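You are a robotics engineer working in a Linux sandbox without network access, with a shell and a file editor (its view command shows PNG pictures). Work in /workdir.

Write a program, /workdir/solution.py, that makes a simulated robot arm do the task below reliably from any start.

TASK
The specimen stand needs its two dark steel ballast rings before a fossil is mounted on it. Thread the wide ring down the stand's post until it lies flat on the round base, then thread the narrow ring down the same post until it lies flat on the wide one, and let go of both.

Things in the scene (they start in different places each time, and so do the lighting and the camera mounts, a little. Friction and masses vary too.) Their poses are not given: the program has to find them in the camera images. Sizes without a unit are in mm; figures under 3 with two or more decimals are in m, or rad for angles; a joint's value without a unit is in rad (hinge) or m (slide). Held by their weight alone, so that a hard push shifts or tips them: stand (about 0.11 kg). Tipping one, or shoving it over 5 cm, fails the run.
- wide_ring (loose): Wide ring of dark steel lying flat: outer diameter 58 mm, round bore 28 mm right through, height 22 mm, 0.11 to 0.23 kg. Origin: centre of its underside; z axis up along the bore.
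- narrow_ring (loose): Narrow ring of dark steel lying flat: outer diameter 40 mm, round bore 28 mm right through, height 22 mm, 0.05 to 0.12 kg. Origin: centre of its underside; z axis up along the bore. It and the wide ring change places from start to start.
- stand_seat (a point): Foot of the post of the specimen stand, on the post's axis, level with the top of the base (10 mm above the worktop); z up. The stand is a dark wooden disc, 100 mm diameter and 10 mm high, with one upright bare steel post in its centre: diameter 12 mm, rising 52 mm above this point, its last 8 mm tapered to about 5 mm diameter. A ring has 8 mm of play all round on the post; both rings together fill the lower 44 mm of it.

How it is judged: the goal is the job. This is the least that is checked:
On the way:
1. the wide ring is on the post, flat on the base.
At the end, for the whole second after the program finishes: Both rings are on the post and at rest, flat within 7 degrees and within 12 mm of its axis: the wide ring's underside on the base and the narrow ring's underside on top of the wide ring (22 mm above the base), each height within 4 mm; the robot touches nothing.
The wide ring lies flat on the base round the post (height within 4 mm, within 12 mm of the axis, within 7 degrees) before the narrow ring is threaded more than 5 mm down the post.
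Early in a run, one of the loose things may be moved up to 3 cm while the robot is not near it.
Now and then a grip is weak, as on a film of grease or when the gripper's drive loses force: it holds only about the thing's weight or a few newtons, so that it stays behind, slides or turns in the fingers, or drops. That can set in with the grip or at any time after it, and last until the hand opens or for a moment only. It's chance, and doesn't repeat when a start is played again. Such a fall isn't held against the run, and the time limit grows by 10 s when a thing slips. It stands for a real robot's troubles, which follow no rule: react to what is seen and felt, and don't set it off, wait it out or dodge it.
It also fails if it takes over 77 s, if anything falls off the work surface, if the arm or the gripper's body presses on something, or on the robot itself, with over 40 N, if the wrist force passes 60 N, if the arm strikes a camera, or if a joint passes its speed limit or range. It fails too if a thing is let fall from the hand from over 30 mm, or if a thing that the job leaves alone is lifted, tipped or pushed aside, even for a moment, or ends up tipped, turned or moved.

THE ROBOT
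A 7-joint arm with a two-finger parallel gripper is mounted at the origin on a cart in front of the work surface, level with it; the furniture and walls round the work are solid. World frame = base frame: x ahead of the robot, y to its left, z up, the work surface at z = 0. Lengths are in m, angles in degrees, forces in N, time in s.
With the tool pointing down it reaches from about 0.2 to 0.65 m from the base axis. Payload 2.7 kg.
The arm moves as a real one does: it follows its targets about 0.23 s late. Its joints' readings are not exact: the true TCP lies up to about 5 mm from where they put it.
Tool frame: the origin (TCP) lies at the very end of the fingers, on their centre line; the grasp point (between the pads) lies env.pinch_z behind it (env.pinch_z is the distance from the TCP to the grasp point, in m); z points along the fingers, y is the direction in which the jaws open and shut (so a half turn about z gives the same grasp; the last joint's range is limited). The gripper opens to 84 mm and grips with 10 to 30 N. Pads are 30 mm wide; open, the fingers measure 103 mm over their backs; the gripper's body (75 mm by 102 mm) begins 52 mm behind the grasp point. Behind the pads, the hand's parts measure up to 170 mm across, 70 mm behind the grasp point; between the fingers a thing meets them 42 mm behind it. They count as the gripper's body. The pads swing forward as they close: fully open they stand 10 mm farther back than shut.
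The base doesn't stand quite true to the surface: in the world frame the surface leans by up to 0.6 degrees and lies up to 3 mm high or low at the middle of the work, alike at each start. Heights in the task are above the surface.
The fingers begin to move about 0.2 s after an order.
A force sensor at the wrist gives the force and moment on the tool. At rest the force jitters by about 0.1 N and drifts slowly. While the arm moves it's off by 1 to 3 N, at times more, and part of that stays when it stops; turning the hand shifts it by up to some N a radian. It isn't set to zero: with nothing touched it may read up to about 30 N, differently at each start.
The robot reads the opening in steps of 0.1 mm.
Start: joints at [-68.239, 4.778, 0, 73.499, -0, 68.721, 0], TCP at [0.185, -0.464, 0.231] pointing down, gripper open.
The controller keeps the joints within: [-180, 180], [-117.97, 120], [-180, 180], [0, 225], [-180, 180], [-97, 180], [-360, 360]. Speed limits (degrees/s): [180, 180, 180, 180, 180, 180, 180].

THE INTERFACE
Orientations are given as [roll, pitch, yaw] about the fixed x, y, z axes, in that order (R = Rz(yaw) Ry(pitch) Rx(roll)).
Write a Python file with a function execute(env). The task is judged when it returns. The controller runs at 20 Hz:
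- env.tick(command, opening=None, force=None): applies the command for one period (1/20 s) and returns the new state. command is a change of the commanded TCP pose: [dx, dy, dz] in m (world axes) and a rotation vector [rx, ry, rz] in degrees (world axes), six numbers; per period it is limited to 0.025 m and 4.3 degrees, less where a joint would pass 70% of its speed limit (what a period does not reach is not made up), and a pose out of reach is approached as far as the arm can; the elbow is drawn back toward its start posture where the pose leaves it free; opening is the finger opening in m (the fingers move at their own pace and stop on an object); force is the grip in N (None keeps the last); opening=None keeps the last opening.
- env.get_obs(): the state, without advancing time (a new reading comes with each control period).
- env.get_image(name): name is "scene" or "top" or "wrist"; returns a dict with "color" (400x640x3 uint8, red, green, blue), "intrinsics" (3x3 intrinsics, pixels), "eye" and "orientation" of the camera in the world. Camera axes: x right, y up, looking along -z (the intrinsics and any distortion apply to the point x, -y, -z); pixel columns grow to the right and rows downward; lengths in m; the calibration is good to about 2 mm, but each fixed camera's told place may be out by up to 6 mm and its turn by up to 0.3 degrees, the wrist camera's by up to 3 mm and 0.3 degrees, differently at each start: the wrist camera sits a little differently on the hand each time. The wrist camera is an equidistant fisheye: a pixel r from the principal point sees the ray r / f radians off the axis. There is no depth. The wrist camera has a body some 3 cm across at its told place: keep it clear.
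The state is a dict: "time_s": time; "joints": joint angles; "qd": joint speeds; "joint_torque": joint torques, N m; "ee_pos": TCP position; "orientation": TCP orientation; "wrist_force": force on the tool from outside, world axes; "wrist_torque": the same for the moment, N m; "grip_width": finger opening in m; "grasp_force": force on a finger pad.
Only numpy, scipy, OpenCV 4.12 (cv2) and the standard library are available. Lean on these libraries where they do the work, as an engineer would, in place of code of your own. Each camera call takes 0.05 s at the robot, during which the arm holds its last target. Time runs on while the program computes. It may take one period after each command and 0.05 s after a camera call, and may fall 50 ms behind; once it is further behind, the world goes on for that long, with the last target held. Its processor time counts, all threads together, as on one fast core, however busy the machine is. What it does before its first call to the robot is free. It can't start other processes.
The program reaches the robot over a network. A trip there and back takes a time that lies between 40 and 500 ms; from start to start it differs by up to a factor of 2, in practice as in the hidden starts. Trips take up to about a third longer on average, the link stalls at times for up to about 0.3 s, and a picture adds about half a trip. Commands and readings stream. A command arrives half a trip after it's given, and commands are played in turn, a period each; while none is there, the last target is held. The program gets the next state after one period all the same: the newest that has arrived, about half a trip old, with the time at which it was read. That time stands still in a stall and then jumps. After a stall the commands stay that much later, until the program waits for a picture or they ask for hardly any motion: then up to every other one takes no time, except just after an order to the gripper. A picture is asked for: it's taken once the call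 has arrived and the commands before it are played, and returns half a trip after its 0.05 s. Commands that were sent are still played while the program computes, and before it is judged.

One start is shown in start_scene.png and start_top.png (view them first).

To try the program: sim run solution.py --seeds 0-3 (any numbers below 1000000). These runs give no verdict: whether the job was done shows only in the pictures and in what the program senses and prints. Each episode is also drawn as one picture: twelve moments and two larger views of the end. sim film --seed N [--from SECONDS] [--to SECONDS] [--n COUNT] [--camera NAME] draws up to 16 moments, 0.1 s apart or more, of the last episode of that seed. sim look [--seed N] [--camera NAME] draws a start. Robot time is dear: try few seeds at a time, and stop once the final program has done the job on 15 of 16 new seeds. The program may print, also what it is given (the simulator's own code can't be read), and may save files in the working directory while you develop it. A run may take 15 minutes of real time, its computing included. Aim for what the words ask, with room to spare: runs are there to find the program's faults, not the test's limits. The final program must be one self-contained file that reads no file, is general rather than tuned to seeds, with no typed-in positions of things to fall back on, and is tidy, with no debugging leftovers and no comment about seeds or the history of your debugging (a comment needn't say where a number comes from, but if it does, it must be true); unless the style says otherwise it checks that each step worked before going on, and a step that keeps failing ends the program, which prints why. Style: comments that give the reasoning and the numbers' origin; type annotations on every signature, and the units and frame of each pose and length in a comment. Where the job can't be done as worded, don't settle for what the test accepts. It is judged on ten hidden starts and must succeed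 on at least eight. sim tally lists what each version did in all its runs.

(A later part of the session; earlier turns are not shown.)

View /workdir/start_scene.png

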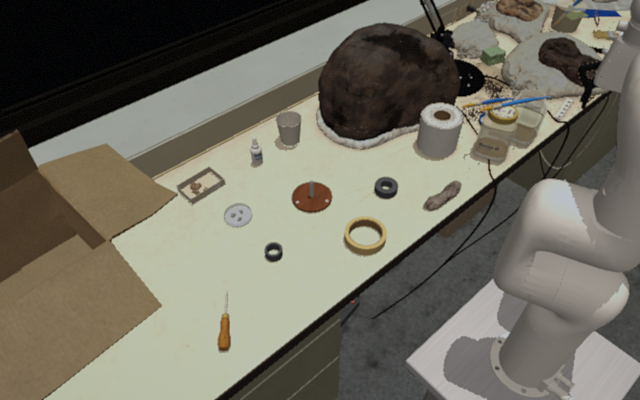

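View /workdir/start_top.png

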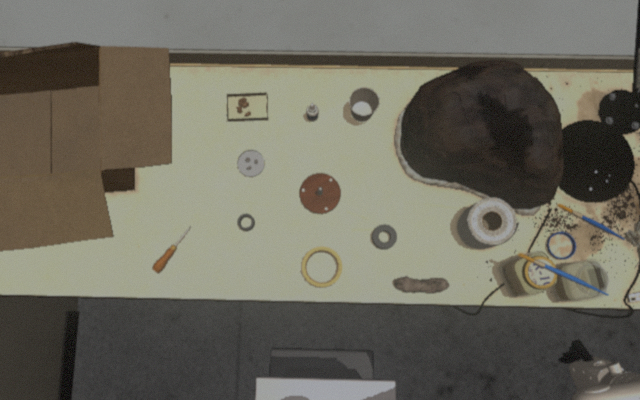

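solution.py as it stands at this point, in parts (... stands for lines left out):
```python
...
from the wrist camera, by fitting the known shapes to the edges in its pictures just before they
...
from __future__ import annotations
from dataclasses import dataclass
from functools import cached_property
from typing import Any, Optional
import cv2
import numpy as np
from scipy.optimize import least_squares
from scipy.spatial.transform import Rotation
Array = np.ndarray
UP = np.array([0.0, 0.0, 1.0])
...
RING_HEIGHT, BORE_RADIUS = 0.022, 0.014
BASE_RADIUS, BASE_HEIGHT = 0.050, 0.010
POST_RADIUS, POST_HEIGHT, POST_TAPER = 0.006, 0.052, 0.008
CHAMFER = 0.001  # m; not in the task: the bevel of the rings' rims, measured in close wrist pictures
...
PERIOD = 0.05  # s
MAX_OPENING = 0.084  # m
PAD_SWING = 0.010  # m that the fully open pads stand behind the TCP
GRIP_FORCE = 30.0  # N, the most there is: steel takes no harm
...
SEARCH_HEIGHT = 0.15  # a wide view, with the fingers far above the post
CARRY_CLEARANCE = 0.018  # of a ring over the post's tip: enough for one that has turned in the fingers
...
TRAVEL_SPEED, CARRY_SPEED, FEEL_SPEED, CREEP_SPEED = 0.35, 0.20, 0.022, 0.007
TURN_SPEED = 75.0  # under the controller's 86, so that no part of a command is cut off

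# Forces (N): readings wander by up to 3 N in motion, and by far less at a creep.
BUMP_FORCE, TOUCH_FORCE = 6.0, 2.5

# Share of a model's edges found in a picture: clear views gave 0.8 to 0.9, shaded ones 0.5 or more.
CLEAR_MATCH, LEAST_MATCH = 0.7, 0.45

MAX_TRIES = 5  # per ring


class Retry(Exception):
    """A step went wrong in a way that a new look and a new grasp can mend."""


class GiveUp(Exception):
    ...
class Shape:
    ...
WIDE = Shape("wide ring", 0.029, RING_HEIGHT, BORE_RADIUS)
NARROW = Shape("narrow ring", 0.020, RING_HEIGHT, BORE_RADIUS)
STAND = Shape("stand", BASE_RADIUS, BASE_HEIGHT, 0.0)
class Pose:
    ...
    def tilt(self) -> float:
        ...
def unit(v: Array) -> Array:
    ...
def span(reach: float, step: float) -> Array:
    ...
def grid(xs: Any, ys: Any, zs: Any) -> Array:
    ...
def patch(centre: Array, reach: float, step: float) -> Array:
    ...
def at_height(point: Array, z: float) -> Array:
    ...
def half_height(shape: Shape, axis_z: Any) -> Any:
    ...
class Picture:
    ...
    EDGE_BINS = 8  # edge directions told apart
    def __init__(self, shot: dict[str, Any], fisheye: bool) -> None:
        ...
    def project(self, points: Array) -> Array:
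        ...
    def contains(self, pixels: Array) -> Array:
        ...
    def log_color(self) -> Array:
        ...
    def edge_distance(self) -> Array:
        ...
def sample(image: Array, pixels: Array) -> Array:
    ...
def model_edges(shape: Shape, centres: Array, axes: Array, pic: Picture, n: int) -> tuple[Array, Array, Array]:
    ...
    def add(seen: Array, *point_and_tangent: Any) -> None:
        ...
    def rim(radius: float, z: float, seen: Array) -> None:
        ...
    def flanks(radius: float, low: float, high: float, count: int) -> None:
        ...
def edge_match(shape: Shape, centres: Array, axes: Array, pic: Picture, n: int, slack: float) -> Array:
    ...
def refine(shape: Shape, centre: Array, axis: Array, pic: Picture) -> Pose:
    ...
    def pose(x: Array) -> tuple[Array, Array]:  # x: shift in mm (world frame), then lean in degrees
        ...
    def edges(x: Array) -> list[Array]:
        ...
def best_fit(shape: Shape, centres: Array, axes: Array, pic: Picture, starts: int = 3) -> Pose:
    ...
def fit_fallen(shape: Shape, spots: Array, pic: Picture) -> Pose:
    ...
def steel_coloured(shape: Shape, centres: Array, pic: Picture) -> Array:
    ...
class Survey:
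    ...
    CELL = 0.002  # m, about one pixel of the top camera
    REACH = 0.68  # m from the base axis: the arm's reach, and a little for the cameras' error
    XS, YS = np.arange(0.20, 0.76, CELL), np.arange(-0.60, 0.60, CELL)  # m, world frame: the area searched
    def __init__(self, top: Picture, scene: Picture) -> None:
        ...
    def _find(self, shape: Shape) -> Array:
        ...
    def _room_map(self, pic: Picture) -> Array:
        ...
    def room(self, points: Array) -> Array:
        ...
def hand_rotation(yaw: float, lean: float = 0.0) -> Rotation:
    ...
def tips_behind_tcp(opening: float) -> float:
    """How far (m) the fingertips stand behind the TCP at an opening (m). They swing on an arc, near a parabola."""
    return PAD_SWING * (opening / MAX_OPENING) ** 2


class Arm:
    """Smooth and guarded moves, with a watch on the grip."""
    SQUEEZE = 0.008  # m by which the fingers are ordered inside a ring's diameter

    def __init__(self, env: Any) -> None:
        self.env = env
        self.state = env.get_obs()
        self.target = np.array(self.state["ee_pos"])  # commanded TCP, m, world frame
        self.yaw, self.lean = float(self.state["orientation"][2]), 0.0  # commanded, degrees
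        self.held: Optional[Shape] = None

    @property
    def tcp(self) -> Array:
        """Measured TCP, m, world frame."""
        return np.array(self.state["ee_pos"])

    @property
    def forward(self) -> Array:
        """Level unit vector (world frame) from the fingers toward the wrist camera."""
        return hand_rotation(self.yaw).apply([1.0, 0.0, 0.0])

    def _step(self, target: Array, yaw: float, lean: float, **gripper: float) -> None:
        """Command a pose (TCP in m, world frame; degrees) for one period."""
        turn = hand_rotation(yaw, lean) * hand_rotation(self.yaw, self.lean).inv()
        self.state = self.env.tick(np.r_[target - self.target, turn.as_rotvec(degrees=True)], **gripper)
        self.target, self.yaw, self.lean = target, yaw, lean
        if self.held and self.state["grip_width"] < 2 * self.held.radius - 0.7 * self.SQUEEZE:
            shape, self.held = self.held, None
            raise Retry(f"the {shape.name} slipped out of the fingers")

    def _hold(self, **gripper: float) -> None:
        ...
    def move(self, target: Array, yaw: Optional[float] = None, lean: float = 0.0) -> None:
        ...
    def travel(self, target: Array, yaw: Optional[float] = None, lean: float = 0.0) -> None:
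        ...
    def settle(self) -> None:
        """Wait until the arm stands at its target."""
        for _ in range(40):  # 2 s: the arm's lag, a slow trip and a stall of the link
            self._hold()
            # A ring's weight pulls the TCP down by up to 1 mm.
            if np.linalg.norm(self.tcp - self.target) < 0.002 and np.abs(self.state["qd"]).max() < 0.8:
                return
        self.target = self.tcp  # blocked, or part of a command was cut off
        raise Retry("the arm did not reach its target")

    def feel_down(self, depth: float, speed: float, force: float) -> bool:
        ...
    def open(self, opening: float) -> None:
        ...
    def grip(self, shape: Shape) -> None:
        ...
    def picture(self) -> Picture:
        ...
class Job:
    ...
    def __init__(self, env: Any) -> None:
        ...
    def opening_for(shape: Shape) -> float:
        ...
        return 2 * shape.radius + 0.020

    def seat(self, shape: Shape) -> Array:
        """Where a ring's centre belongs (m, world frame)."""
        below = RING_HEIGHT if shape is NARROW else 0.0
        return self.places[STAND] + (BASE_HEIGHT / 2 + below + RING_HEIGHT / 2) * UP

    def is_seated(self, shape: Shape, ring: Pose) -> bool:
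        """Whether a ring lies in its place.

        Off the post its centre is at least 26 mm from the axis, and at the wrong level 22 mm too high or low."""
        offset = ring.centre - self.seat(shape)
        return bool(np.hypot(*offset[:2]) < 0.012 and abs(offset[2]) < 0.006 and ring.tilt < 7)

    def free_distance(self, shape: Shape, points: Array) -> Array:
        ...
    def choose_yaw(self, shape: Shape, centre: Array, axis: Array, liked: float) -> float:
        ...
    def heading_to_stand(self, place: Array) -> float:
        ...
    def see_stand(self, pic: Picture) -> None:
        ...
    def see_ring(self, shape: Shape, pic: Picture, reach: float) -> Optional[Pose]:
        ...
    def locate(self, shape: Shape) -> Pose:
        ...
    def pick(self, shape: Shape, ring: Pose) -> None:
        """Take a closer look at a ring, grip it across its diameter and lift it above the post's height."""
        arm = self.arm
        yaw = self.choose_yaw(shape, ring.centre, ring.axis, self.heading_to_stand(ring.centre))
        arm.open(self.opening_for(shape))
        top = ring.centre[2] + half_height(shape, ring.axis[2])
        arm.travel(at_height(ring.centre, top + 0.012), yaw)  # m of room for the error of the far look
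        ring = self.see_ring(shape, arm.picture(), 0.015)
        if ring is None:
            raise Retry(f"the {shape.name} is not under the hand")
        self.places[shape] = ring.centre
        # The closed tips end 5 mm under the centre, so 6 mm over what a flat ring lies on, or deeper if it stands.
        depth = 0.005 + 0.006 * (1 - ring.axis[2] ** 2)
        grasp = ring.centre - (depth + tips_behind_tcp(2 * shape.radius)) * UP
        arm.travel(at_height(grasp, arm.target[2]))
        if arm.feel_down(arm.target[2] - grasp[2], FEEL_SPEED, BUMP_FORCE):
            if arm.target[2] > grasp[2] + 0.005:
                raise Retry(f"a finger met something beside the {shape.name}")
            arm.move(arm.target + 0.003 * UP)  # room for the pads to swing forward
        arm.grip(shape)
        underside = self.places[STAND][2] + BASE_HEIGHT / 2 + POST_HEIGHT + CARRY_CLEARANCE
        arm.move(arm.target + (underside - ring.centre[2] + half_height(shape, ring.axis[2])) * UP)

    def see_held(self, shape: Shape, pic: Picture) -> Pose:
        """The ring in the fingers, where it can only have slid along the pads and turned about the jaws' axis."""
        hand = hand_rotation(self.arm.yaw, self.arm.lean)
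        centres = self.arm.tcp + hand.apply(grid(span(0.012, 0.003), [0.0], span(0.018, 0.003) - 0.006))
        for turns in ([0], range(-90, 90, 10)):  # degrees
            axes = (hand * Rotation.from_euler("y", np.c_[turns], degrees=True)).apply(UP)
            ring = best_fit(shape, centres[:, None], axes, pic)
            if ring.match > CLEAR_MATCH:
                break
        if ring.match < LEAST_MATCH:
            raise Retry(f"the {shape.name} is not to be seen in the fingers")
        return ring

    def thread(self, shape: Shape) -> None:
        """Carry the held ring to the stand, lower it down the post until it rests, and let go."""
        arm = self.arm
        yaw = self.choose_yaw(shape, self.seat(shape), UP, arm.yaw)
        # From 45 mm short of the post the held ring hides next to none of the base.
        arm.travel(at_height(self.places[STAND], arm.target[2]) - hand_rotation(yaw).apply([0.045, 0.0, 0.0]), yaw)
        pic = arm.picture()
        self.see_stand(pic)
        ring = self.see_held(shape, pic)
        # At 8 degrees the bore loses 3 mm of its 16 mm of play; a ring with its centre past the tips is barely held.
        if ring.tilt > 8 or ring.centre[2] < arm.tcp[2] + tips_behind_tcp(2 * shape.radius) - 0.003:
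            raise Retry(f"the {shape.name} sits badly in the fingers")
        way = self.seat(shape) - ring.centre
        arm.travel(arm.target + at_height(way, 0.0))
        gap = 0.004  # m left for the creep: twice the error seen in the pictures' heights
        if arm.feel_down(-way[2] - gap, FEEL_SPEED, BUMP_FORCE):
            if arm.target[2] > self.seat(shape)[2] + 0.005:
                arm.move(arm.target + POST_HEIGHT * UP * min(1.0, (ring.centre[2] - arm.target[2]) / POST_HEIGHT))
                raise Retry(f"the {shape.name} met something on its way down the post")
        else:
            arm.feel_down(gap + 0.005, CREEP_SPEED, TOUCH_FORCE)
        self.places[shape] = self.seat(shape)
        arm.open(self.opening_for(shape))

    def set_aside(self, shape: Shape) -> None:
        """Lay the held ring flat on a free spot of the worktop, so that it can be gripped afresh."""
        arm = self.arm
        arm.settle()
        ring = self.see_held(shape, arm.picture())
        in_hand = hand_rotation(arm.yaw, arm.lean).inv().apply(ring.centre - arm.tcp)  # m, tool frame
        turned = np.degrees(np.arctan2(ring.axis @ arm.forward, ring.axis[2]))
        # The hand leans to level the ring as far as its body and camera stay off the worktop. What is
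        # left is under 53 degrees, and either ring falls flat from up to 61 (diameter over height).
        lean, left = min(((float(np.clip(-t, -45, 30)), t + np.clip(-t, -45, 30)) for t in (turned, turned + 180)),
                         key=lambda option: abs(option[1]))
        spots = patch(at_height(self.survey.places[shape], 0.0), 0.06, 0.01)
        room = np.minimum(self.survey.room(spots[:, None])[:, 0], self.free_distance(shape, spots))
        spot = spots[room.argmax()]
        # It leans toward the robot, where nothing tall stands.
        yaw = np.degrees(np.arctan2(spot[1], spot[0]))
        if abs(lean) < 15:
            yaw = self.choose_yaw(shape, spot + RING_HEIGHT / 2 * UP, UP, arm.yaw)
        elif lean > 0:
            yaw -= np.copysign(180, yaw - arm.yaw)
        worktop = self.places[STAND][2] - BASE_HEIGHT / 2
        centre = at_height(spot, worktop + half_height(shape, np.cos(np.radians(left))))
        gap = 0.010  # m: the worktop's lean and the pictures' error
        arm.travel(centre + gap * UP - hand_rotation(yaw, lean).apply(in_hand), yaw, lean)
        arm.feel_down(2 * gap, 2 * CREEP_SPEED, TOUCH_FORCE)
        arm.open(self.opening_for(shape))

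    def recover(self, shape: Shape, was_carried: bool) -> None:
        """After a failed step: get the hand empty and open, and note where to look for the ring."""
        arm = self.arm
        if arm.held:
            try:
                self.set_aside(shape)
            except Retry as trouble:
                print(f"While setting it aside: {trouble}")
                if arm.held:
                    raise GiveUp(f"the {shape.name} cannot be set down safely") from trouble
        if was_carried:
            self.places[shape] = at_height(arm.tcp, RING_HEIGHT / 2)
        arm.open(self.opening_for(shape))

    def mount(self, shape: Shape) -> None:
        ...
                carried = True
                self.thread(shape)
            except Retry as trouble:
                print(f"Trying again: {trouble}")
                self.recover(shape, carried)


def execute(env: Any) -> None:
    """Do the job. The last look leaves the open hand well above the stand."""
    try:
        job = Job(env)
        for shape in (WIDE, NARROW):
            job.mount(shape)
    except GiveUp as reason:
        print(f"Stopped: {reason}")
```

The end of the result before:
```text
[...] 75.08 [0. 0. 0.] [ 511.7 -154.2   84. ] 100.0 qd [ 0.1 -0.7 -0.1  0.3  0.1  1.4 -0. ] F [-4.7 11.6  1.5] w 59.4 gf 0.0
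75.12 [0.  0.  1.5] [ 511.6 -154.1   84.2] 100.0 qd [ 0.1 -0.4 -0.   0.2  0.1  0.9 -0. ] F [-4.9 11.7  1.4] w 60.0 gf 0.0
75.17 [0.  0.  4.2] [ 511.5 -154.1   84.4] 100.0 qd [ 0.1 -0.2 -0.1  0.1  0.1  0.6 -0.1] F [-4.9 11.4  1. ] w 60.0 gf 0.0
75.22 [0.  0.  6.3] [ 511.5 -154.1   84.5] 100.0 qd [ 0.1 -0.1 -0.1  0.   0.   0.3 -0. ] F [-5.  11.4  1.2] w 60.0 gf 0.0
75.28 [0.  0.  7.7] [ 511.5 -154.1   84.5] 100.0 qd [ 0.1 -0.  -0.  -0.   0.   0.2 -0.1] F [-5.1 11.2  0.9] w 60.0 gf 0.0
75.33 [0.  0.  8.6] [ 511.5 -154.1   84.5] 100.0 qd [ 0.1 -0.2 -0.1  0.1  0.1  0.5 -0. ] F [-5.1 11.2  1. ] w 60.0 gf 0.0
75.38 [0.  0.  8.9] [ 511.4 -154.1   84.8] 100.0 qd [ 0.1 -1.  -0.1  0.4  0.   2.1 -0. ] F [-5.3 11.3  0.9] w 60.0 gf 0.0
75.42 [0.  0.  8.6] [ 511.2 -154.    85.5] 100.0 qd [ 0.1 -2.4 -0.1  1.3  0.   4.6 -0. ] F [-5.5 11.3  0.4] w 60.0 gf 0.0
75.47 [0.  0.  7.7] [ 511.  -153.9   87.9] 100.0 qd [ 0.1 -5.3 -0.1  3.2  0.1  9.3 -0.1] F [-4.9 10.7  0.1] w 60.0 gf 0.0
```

```bash
cd /workdir; python3 - <<'E'
s=open('solution.py').read()
def rep(a,b):
    global s
    assert s.count(a)==1,a
    s=s.replace(a,b)
rep('''        for _ in range(40):  # 2 s: the arm's lag, a slow trip and a stall of the link
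            self._hold()
            # A ring's weight pulls the TCP down by up to 1 mm.
            if np.linalg.norm(self.tcp - self.target) < 0.002 and np.abs(self.state["qd"]).max() < 0.8:
                return
''','''        for _ in range(40):  # 2 s: the arm's lag, a slow trip and a stall of the link
            before, then = self.tcp, self.state["time_s"]
            self._hold()
            # The TCP is watched, as the elbow drifts on for seconds. A ring's weight pulls it down by up to 1 mm.
            slow = np.linalg.norm(self.tcp - before) < 0.005 * (self.state["time_s"] - then)
            turn = Rotation.from_euler("xyz", self.state["orientation"], degrees=True).inv() * self.rotation
            if slow and np.linalg.norm(self.tcp - self.target) < 0.002 and np.degrees(turn.magnitude()) < 0.5:
                return
''')
rep('''    @property
    def forward(self) -> Array:
        """Level unit vector (world frame) from the fingers toward the wrist camera."""
        return hand_rotation(self.yaw).apply([1.0, 0.0, 0.0])
''','''    @property
    def rotation(self) -> Rotation:
        """Commanded turn from the tool frame to the world frame."""
        return hand_rotation(self.yaw, self.lean)
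''')
rep("hand_rotation(yaw, lean) * hand_rotation(self.yaw, self.lean).inv()","hand_rotation(yaw, lean) * self.rotation.inv()")
rep("hand = hand_rotation(self.arm.yaw, self.arm.lean)\n","hand = self.arm.rotation\n")
rep("hand_rotation(arm.yaw, arm.lean).inv().apply(ring.centre","arm.rotation.inv().apply(ring.centre")
rep("ring.axis @ arm.forward,","ring.axis @ arm.rotation.apply([1.0, 0.0, 0.0]),")
rep('''        underside = self.places[STAND][2] + BASE_HEIGHT / 2 + POST_HEIGHT + CARRY_CLEARANCE
        arm.move(arm.target + (underside - ring.centre[2] + half_height(shape, ring.axis[2])) * UP)
''','''        arm.move(at_height(arm.target, self.carry_height()))
        if ring.tilt > MAX_TILT:
            raise Retry(f"the {shape.name} was picked up tilted")
''')
rep('''    def is_seated(''','''    def carry_height(self) -> float:
        """Height of the TCP (m, world frame) at which a held ring passes over the post."""
        return self.places[STAND][2] + BASE_HEIGHT / 2 + POST_HEIGHT + CARRY_CLEARANCE

    def is_seated(''')
rep('''        # At 8 degrees the bore loses 3 mm of its 16 mm of play; a ring with its centre past the tips is barely held.
        if ring.tilt > 8 or''','''        # A ring whose centre has slid past the fingertips is barely held.
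        if ring.tilt > MAX_TILT or''')
rep("MAX_TRIES = 5  # per ring\n","MAX_TILT = 8.0  # degrees; a ring held so loses 3 mm of its 16 mm of play on the post\nMAX_TRIES = 6  # per ring\n")
rep('''        if arm.feel_down(-way[2] - gap, FEEL_SPEED, BUMP_FORCE):
            if arm.target[2] > self.seat(shape)[2] + 0.005:
                arm.move(arm.target + POST_HEIGHT * UP * min(1.0, (ring.centre[2] - arm.target[2]) / POST_HEIGHT))
                raise Retry(f"the {shape.name} met something on its way down the post")
        else:
            arm.feel_down(gap + 0.005, CREEP_SPEED, TOUCH_FORCE)
''','''        seated_height = arm.target[2] + way[2]  # of the TCP
        if not arm.feel_down(-way[2] - gap, FEEL_SPEED, BUMP_FORCE):
            # Feeling nothing here means a weak grip, in which the ring slides as it lands.
            arm.feel_down(gap + 0.005, CREEP_SPEED, TOUCH_FORCE)
        elif arm.target[2] > seated_height + 0.010:
            raise Retry(f"the {shape.name} met something on its way down the post")
''')
rep('''        arm.settle()
        ring = self.see_held(shape, arm.picture())
''','''        arm.travel(at_height(arm.target, self.carry_height()))
        ring = self.see_held(shape, arm.picture())
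''')
i=s.index('    def recover(');j=s.index('def execute(')
s=s[:i]+'''    def recover(self, shape: Shape) -> None:
        """After a failed step: get the hand empty and open, and note where to look for the ring."""
        arm = self.arm
        if arm.held:
            try:
                self.set_aside(shape)
            except Retry as trouble:
                print(f"While setting it aside: {trouble}")
                if arm.held:
                    raise GiveUp(f"the {shape.name} cannot be set down safely") from trouble
        if arm.let_go_at is not None:
            self.places[shape] = at_height(arm.let_go_at, RING_HEIGHT / 2)
        arm.open(self.opening_for(shape))

    def mount(self, shape: Shape) -> None:
        """Work on one ring until the wrist camera shows it lying in its place."""
        for tries_left in range(MAX_TRIES, -1, -1):
            self.arm.let_go_at = None
            try:
                ring = self.locate(shape)
                if self.is_seated(shape, ring):
                    print(f"The {shape.name} is in its place.")
                    return
                if tries_left:
                    self.pick(shape, ring)
                    self.thread(shape)
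            except Retry as trouble:
                print(f"Trying again: {trouble}")
                self.recover(shape)
        raise GiveUp(f"the {shape.name} is not in its place after {MAX_TRIES} tries")


'''+s[j:]
rep('''        self.held: Optional[Shape] = None
''','''        self.held: Optional[Shape] = None
        self.let_go_at: Optional[Array] = None  # TCP when a ring was last in the fingers, m, world frame
''')
rep('''        if self.held and self.state["grip_width"] < 2 * self.held.radius - 0.7 * self.SQUEEZE:
            shape, self.held = self.held, None
            raise Retry(f"the {shape.name} slipped out of the fingers")
''','''        if self.held:
            self.let_go_at = self.tcp
            if self.state["grip_width"] < 2 * self.held.radius - 0.7 * self.SQUEEZE:
                shape, self.held = self.held, None
                raise Retry(f"the {shape.name} slipped out of the fingers")
''')
open('solution.py','w').write(s)
w=open('wrap.py').read()
w=w.replace("    finally:\n","""    finally:
        ev=[];on=False
        for a,o in zip(E.log,E.log[1:]):
            if a['grasp_force']>25 and o['grasp_force']<25 and abs(o['grip_width']-a['grip_width'])<.0015: ev.append('%.1f:%.0fN@z%.0f'%(o['time_s'],o['grasp_force'],o['ee_pos'][2]*1e3))
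        builtins.print('weak',ev)
""")
open('wrap.py','w').write(w)
E
cat solution.py wrap.py > dbg.py; sim run dbg.py --seeds 3-8
```

```text
seed 3: ran (63.98 s, 2.8 s of it while the program computed)
  peaks (forces smoothed over 0.04 s; joint_speed as a share of its limit): {'wrist_N': 6.14, 'joint_speed': 0.64}
  printed:
    d/r98088.pkl
      4.5   p2 wide ring [ 481.8 -196.2    9.4] tilt 4.2 m 0.72 tcp [ 504. -196.  150.] yaw 76
      6.9   p3 wide ring [ 482.  -195.3   12.6] tilt 1.9 m 0.61 tcp [ 481.7 -196.2   34.5] yaw 60
      6.9   p3 wide ring [ 482.  -195.4   12.5] tilt 1.9 m 0.61 tcp [ 481.7 -196.2   34.5] yaw 60
      9.4   feel 31.7 went 31.7 False maxF 1.0 w 78.0 gf 0.0
     12.3   p4 stand [546.4 -15.4   6.5] tilt 0.0 m 0.92 tcp [525.1 -54.9  79.4] yaw 60
     12.3   p4 wide ring [524.8 -54.5  89.6] tilt 1.1 m 0.52 tcp [525.1 -54.9  79.4] yaw 60
     12.3   p4 wide ring [524.8 -54.5  89.6] tilt 1.1 m 0.52 tcp [525.1 -54.9  79.4] yaw 60
     17.0   feel 63.1 went 63.1 False maxF 1.3 w 57.7 gf 32.0
     17.7   feel 9.0 went 2.5 True maxF 4.5 w 57.7 gf 32.4
     19.5   p5 stand [545.9 -16.2   4.9] tilt 0.0 m 0.92 tcp [546.4 -15.4 150. ] yaw 60
     19.5   p5 wide ring [547.3 -14.9  25. ] tilt 0.3 m 0.63 tcp [546.4 -15.4 150. ] yaw 60
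     19.5 The wide ring is in its place.
     22.8   p6 narrow ring [450.  215.7   7.7] tilt 4.5 m 0.73 tcp [450. 208. 150.] yaw -67
     25.0   p7 narrow ring [450.4 214.5  13.1] tilt 2.0 m 0.65 tcp [449.9 215.7  32.2] yaw -70
     25.0   p7 narrow ring [450.4 214.6  12.9] tilt 2.1 m 0.65 tcp [449.9 215.7  32.2] yaw -70
     27.2   feel 26.5 went 26.5 False maxF 1.1 w 60.0 gf 0.0
     30.6   p8 stand [547.  -12.2   6.8] tilt 0.0 m 0.94 tcp [516.7  18.3  79.6] yaw -50
     30.6   p8 narrow ring [516.8  18.6  87.2] tilt 1.6 m 0.56 tcp [516.7  18.3  79.6] yaw -50
     30.6   p8 narrow ring [516.8  18.6  87.2] tilt 1.6 m 0.56 tcp [516.7  18.3  79.6] yaw -50
     34.1   feel 38.4 went 38.4 False maxF 1.3 w 39.0 gf 30.2
     34.9   feel 9.0 went 3.0 True maxF 4.5 w 39.0 gf 30.6
     36.7   p9 stand [546.3 -11.8   5. ] tilt 0.0 m 0.93 tcp [547.1 -12.3 149.9] yaw -50
     36.7   p9 narrow ring [551.5   1.5  40. ] tilt 19.9 m 0.24 tcp [547.1 -12.3 149.9] yaw -50
     36.7   p9 narrow ring [428.4  10.2  30.3] tilt 58.4 m 0.34 tcp [547.1 -12.3 149.9] yaw -50
     39.6   p10 stand [545.2 -15.7   4.7] tilt 0.0 m 0.94 tcp [547.  -12.2 149.9] yaw 40
     39.6   p10 narrow ring [545.3 -24.   43.1] tilt 4.5 m 0.22 tcp [547.  -12.2 149.9] yaw 40
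     42.2   p11 stand [549.  -16.7   5.1] tilt 0.0 m 0.90 tcp [547.  -12.2 150. ] yaw 130
     42.2   p11 narrow ring [565.9 -17.6  27.9] tilt 0.9 m 0.21 tcp [547.  -12.2 150. ] yaw 130
     42.2   p11 narrow ring [731.4 -89.4  15.4] tilt 89.7 m 0.85 tcp [547.  -12.2 150. ] yaw 130
     47.5 Trying again: the arm did not reach its target
     52.5 Trying again: the arm did not reach its target
     55.1 Trying again: the arm did not reach its target
     57.5 Trying again: the arm did not reach its target
     60.1 Trying again: the arm did not reach its target
     62.5 Trying again: the arm did not reach its target
     62.6 Stopped: the narrow ring is not in its place after 6 tries
    weak []
seed 4: ran (38.14 s, 1.05 s of it while the program computed)
  peaks (forces smoothed over 0.04 s; joint_speed as a share of its limit): {'wrist_N': 8.01, 'joint_speed': 0.49}
  printed:
    d/r56787.pkl
      4.3   p2 wide ring [ 503.4 -146.2    7.5] tilt 2.2 m 0.90 tcp [ 508. -154.  150.] yaw 60
      7.1   p3 wide ring [ 503.2 -144.4   10.7] tilt 0.2 m 0.84 tcp [ 503.5 -146.2   31.6] yaw 30
      9.4   feel 30.7 went 30.7 False maxF 1.1 w 78.0 gf 0.0
     12.4   p4 stand [614.4  17.7   4. ] tilt 0.0 m 0.97 tcp [575.   -6.9  79.3] yaw 40
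     12.4   p4 wide ring [575.1  -6.4  89.5] tilt 0.4 m 0.80 tcp [575.   -6.9  79.3] yaw 40
     17.1   feel 65.5 went 65.5 False maxF 1.4 w 57.8 gf 32.6
     17.6   feel 9.0 went 1.3 True maxF 2.9 w 57.8 gf 33.8
     19.5   p5 stand [614.5  16.9   2.7] tilt 0.0 m 0.94 tcp [614.5  17.7 150. ] yaw 40
     19.5   p5 wide ring [614.4  17.5  20.3] tilt 0.8 m 0.81 tcp [614.5  17.7 150. ] yaw 40
     19.5 The wide ring is in its place.
     22.4   p6 narrow ring [500.9 209.5   7.2] tilt 2.4 m 0.91 tcp [496.1 208.  150. ] yaw -58
     24.7   p7 narrow ring [501.1 209.   10.3] tilt 1.4 m 0.83 tcp [501.  209.5  31.1] yaw -60
     26.8   feel 27.9 went 27.9 False maxF 1.4 w 60.0 gf 0.0
     30.0   p8 stand [618.1  21.    4.6] tilt 0.0 m 0.92 tcp [614.3  61.9  77.4] yaw -90
     30.0   p8 narrow ring [614.6  62.3  81.1] tilt 0.4 m 0.79 tcp [614.3  61.9  77.4] yaw -90
     33.4   feel 34.5 went 34.5 False maxF 1.2 w 37.6 gf 40.0
     34.3   feel 9.0 went 2.5 True maxF 3.3 w 37.6 gf 40.5
     36.4   p9 stand [617.7  21.6   2.8] tilt 0.0 m 0.97 tcp [618.2  21.  150. ] yaw -90
     36.4   p9 narrow ring [618.6  20.4  43.7] tilt 0.5 m 0.70 tcp [618.2  21.  150. ] yaw -90
     36.4 The narrow ring is in its place.
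    weak ['27.7:15N@z5']
seed 5: ran (39.14 s, 1.01 s of it while the program computed)
  peaks (forces smoothed over 0.04 s; joint_speed as a share of its limit): {'wrist_N': 7.52, 'joint_speed': 0.49}
  printed:
    d/r86561.pkl
      4.9   p2 wide ring [445.4 207.    8.7] tilt 3.8 m 0.88 tcp [446. 208. 150.] yaw -44
      7.2   p3 wide ring [445.7 207.4  11.4] tilt 0.7 m 0.83 tcp [445.3 207.   33.5] yaw -50
      9.5   feel 31.9 went 31.9 False maxF 1.5 w 78.0 gf 0.0
     12.7   p4 stand [624.1  40.4   4.8] tilt 0.0 m 0.73 tcp [574.5  90.4  79.2] yaw -50
     12.7   p4 wide ring [574.4  89.8  89.8] tilt 0.4 m 0.77 tcp [574.5  90.4  79.2] yaw -50
     17.7   feel 65.0 went 65.0 False maxF 1.7 w 57.7 gf 32.2
     18.2   feel 9.0 went 1.1 True maxF 4.1 w 57.7 gf 32.5
     20.1   p5 stand [623.1  41.    2.8] tilt 0.0 m 0.94 tcp [624.1  40.4 150. ] yaw -50
     20.1   p5 wide ring [624.3  40.4  21.5] tilt 1.4 m 0.83 tcp [624.1  40.4 150. ] yaw -50
     20.1 The wide ring is in its place.
     22.9   p6 narrow ring [ 448.  -124.3    6.1] tilt 3.7 m 0.90 tcp [ 448. -118.  150.] yaw 42
     25.3   p7 narrow ring [ 448.5 -123.9   10.4] tilt 0.4 m 0.80 tcp [ 448.  -124.3   30.4] yaw 50
     27.6   feel 27.3 went 27.3 False maxF 1.2 w 60.0 gf 0.0
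     30.9   p8 stand [624.6  39.8   4.6] tilt 0.0 m 0.95 tcp [600.4   1.9  77.5] yaw 60
     30.9   p8 narrow ring [601.3   2.7  86.4] tilt 0.8 m 0.75 tcp [600.4   1.9  77.5] yaw 60
     34.7   feel 39.8 went 39.8 False maxF 1.1 w 39.1 gf 30.7
     35.1   feel 9.0 went -0.1 True maxF 3.7 w 39.1 gf 32.2
     37.2   p9 stand [624.1  38.8   2.2] tilt 0.0 m 0.93 tcp [624.6  39.9 150. ] yaw 60
     37.2   p9 narrow ring [625.2  39.3  45. ] tilt 0.1 m 0.78 tcp [624.6  39.9 150. ] yaw 60
     37.2 The narrow ring is in its place.
    weak []
seed 6: ran (39.18 s, 0.97 s of it while the program computed)
  peaks (forces smoothed over 0.04 s; joint_speed as a share of its limit): {'wrist_N': 6.35, 'joint_speed': 0.47}
  printed:
    d/r77637.pkl
      5.1   p2 wide ring [521.5 224.5  13.9] tilt 3.2 m 0.87 tcp [538. 232. 150.] yaw -79
      7.5   p3 wide ring [521.4 224.3  16.3] tilt 1.4 m 0.83 tcp [521.5 224.6  38.5] yaw -70
      9.8   feel 32.0 went 32.0 False maxF 1.1 w 78.0 gf 0.0
     13.1   p4 stand [583.2   0.2   8.2] tilt 0.0 m 0.88 tcp [568.1  42.2  79.2] yaw -70
     13.1   p4 wide ring [567.7  41.5  90. ] tilt 0.5 m 0.76 tcp [568.1  42.2  79.2] yaw -70
     17.8   feel 61.9 went 61.9 False maxF 1.4 w 56.8 gf 32.6
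     18.2   feel 9.0 went 1.0 True maxF 3.4 w 56.8 gf 32.9
     20.1   p5 stand [582.5   1.    6.2] tilt 0.0 m 0.95 tcp [583.2   0.2 150. ] yaw -70
     20.1   p5 wide ring [583.6   1.   24.7] tilt 1.9 m 0.82 tcp [583.2   0.2 150. ] yaw -70
     20.1 The wide ring is in its place.
     23.6   p6 narrow ring [ 498.1 -196.5   11. ] tilt 2.9 m 0.90 tcp [ 500. -192.  150.] yaw 67
     26.2   p7 narrow ring [ 496.9 -195.4   13.1] tilt 1.2 m 0.85 tcp [ 498.1 -196.5   35. ] yaw 40
     28.5   feel 29.2 went 29.2 False maxF 0.9 w 60.0 gf 0.0
     31.6   p8 stand [583.6  -3.4   7.8] tilt 0.0 m 0.97 tcp [566.9 -41.3  81. ] yaw 70
     31.6   p8 narrow ring [568.1 -39.9  91.4] tilt 0.8 m 0.77 tcp [566.9 -41.3  81. ] yaw 70
     35.3   feel 41.5 went 41.5 False maxF 1.1 w 38.3 gf 31.3
     35.7   feel 9.0 went 0.2 True maxF 4.1 w 38.3 gf 31.8
     37.5   p9 stand [583.2  -4.1   6.3] tilt 0.0 m 0.90 tcp [583.6  -3.4 150. ] yaw 70
     37.5   p9 narrow ring [583.6  -3.3  49.3] tilt 0.2 m 0.79 tcp [583.6  -3.4 150. ] yaw 70
     37.5 The narrow ring is in its place.
    weak []
seed 7: ran (40.18 s, 1.27 s of it while the program computed)
  peaks (forces smoothed over 0.04 s; joint_speed as a share of its limit): {'wrist_N': 6.55, 'joint_speed': 0.46}
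  printed:
    d/r14395.pkl
      4.5   p2 wide ring [ 505.9 -169.3    8.2] tilt 2.8 m 0.87 tcp [ 512.  -162.   149.9] yaw 71
      7.3   p3 wide ring [ 508.9 -168.9   12.4] tilt 2.4 m 0.73 tcp [ 505.8 -169.3   32.6] yaw 110
      9.9   feel 30.0 went 30.0 False maxF 1.0 w 78.0 gf 0.0
     13.6   p4 stand [590.6  62.4   7. ] tilt 0.0 m 0.83 tcp [606.8  25.7  79.1] yaw 110
     13.6   p4 wide ring [605.1  26.3  84. ] tilt 3.1 m 0.66 tcp [606.8  25.7  79.1] yaw 110
     13.6   p4 wide ring [605.3  26.2  83.6] tilt 3.2 m 0.65 tcp [606.8  25.7  79.1] yaw 110
     18.0   feel 56.6 went 56.6 False maxF 1.3 w 55.8 gf 27.3
     18.8   feel 9.0 went 2.7 True maxF 3.2 w 55.8 gf 27.2
     20.6   p5 stand [591.2  61.5   5.4] tilt 0.0 m 0.94 tcp [590.6  62.3 150. ] yaw 110
     20.6   p5 wide ring [591.3  62.2  24. ] tilt 1.3 m 0.80 tcp [590.6  62.3 150. ] yaw 110
     20.6 The wide ring is in its place.
     24.7   p6 narrow ring [494.  268.4   9.4] tilt 2.7 m 0.87 tcp [472. 258. 150.] yaw -59
     27.0   p7 narrow ring [494.9 267.3  13.4] tilt 1.9 m 0.68 tcp [494.  268.4  33.4] yaw -70
     27.0   p7 narrow ring [494.9 267.3  13.4] tilt 1.9 m 0.68 tcp [494.  268.4  33.4] yaw -70
     29.3   feel 27.2 went 27.2 False maxF 1.2 w 60.0 gf 0.0
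     32.6   p8 stand [591.8  68.    7.1] tilt 0.0 m 0.92 tcp [575.6 103.8  80. ] yaw -70
     32.6   p8 narrow ring [577.1 103.9  88. ] tilt 1.8 m 0.63 tcp [575.6 103.8  80. ] yaw -70
     32.6   p8 narrow ring [577.1 103.9  88. ] tilt 1.8 m 0.63 tcp [575.6 103.8  80. ] yaw -70
     36.1   feel 39.0 went 39.0 False maxF 0.9 w 38.6 gf 30.7
     36.8   feel 9.0 went 2.6 True maxF 3.5 w 38.6 gf 30.9
     38.5   p9 stand [591.1  68.5   5.6] tilt 0.0 m 0.92 tcp [591.8  68.  149.9] yaw -70
     38.5   p9 narrow ring [592.2  67.5  47.7] tilt 1.7 m 0.55 tcp [591.8  68.  149.9] yaw -70
     38.5 The narrow ring is in its place.
    weak ['19.1:0N@z20']
seed 8: ran (40.34 s, 1.01 s of it while the program computed)
  peaks (forces smoothed over 0.04 s; joint_speed as a share of its limit): {'wrist_N': 7.19, 'joint_speed': 0.51}
  printed:
    d/r87796.pkl
      5.2   p2 wide ring [545.4 216.2  10.9] tilt 3.5 m 0.89 tcp [528. 206. 150.] yaw -74
      7.8   p3 wide ring [544.7 215.5  15.2] tilt 0.6 m 0.81 tcp [545.4 216.2  35.6] yaw -60
     10.1   feel 30.2 went 30.2 False maxF 1.2 w 78.0 gf 0.0
     12.9   p4 stand [567.2  78.9   7. ] tilt 0.0 m 0.88 tcp [543.  115.   79.3] yaw -60
     12.9   p4 wide ring [544.3 115.5  89.8] tilt 0.4 m 0.74 tcp [543.  115.   79.3] yaw -60
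     17.7   feel 62.8 went 62.8 False maxF 1.4 w 55.9 gf 32.8
     18.4   feel 9.0 went 1.6 True maxF 4.3 w 55.9 gf 33.2
     20.3   p5 stand [566.2  79.7   4.8] tilt 0.0 m 0.96 tcp [567.2  78.9 150. ] yaw -60
     20.3   p5 wide ring [567.4  78.8  23.9] tilt 0.8 m 0.82 tcp [567.2  78.9 150. ] yaw -60
     20.3 The wide ring is in its place.
     23.8   p6 narrow ring [ 450.8 -167.7    9.2] tilt 2.8 m 0.89 tcp [ 452. -164.  150.] yaw 65
     26.5   p7 narrow ring [ 449.6 -165.7   11.6] tilt 1.4 m 0.84 tcp [ 450.8 -167.7   33.2] yaw 40
     29.3   feel 28.9 went 28.9 False maxF 0.9 w 60.0 gf 0.0
     33.0   p8 stand [564.5  76.1   6.6] tilt 0.0 m 0.94 tcp [523.6  64.2  79.5] yaw 20
     33.0   p8 narrow ring [523.9  65.9  89. ] tilt 1.2 m 0.79 tcp [523.6  64.2  79.5] yaw 20
     36.6   feel 40.4 went 38.0 True maxF 12.4 w 37.5 gf 40.9
     38.5   p9 stand [563.5  75.4   4.7] tilt 0.0 m 0.93 tcp [564.5  76.2 150. ] yaw 20
     38.5   p9 narrow ring [565.4  75.7  47. ] tilt 0.7 m 0.72 tcp [564.5  76.2 150. ] yaw 20
     38.5 The narrow ring is in its place.
    weak ['34.4:10N@z79']
seed 3 drawn, picture: /workdir/pics/film_19_3.png
seed 4 drawn, picture: /workdir/pics/film_19_4.png
seed 5 drawn, picture: /workdir/pics/film_19_5.png
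seed 6 drawn, picture: /workdir/pics/film_19_6.png
seed 7 drawn, picture: /workdir/pics/film_19_7.png
seed 8 drawn, picture: /workdir/pics/film_19_8.png
6 run
```

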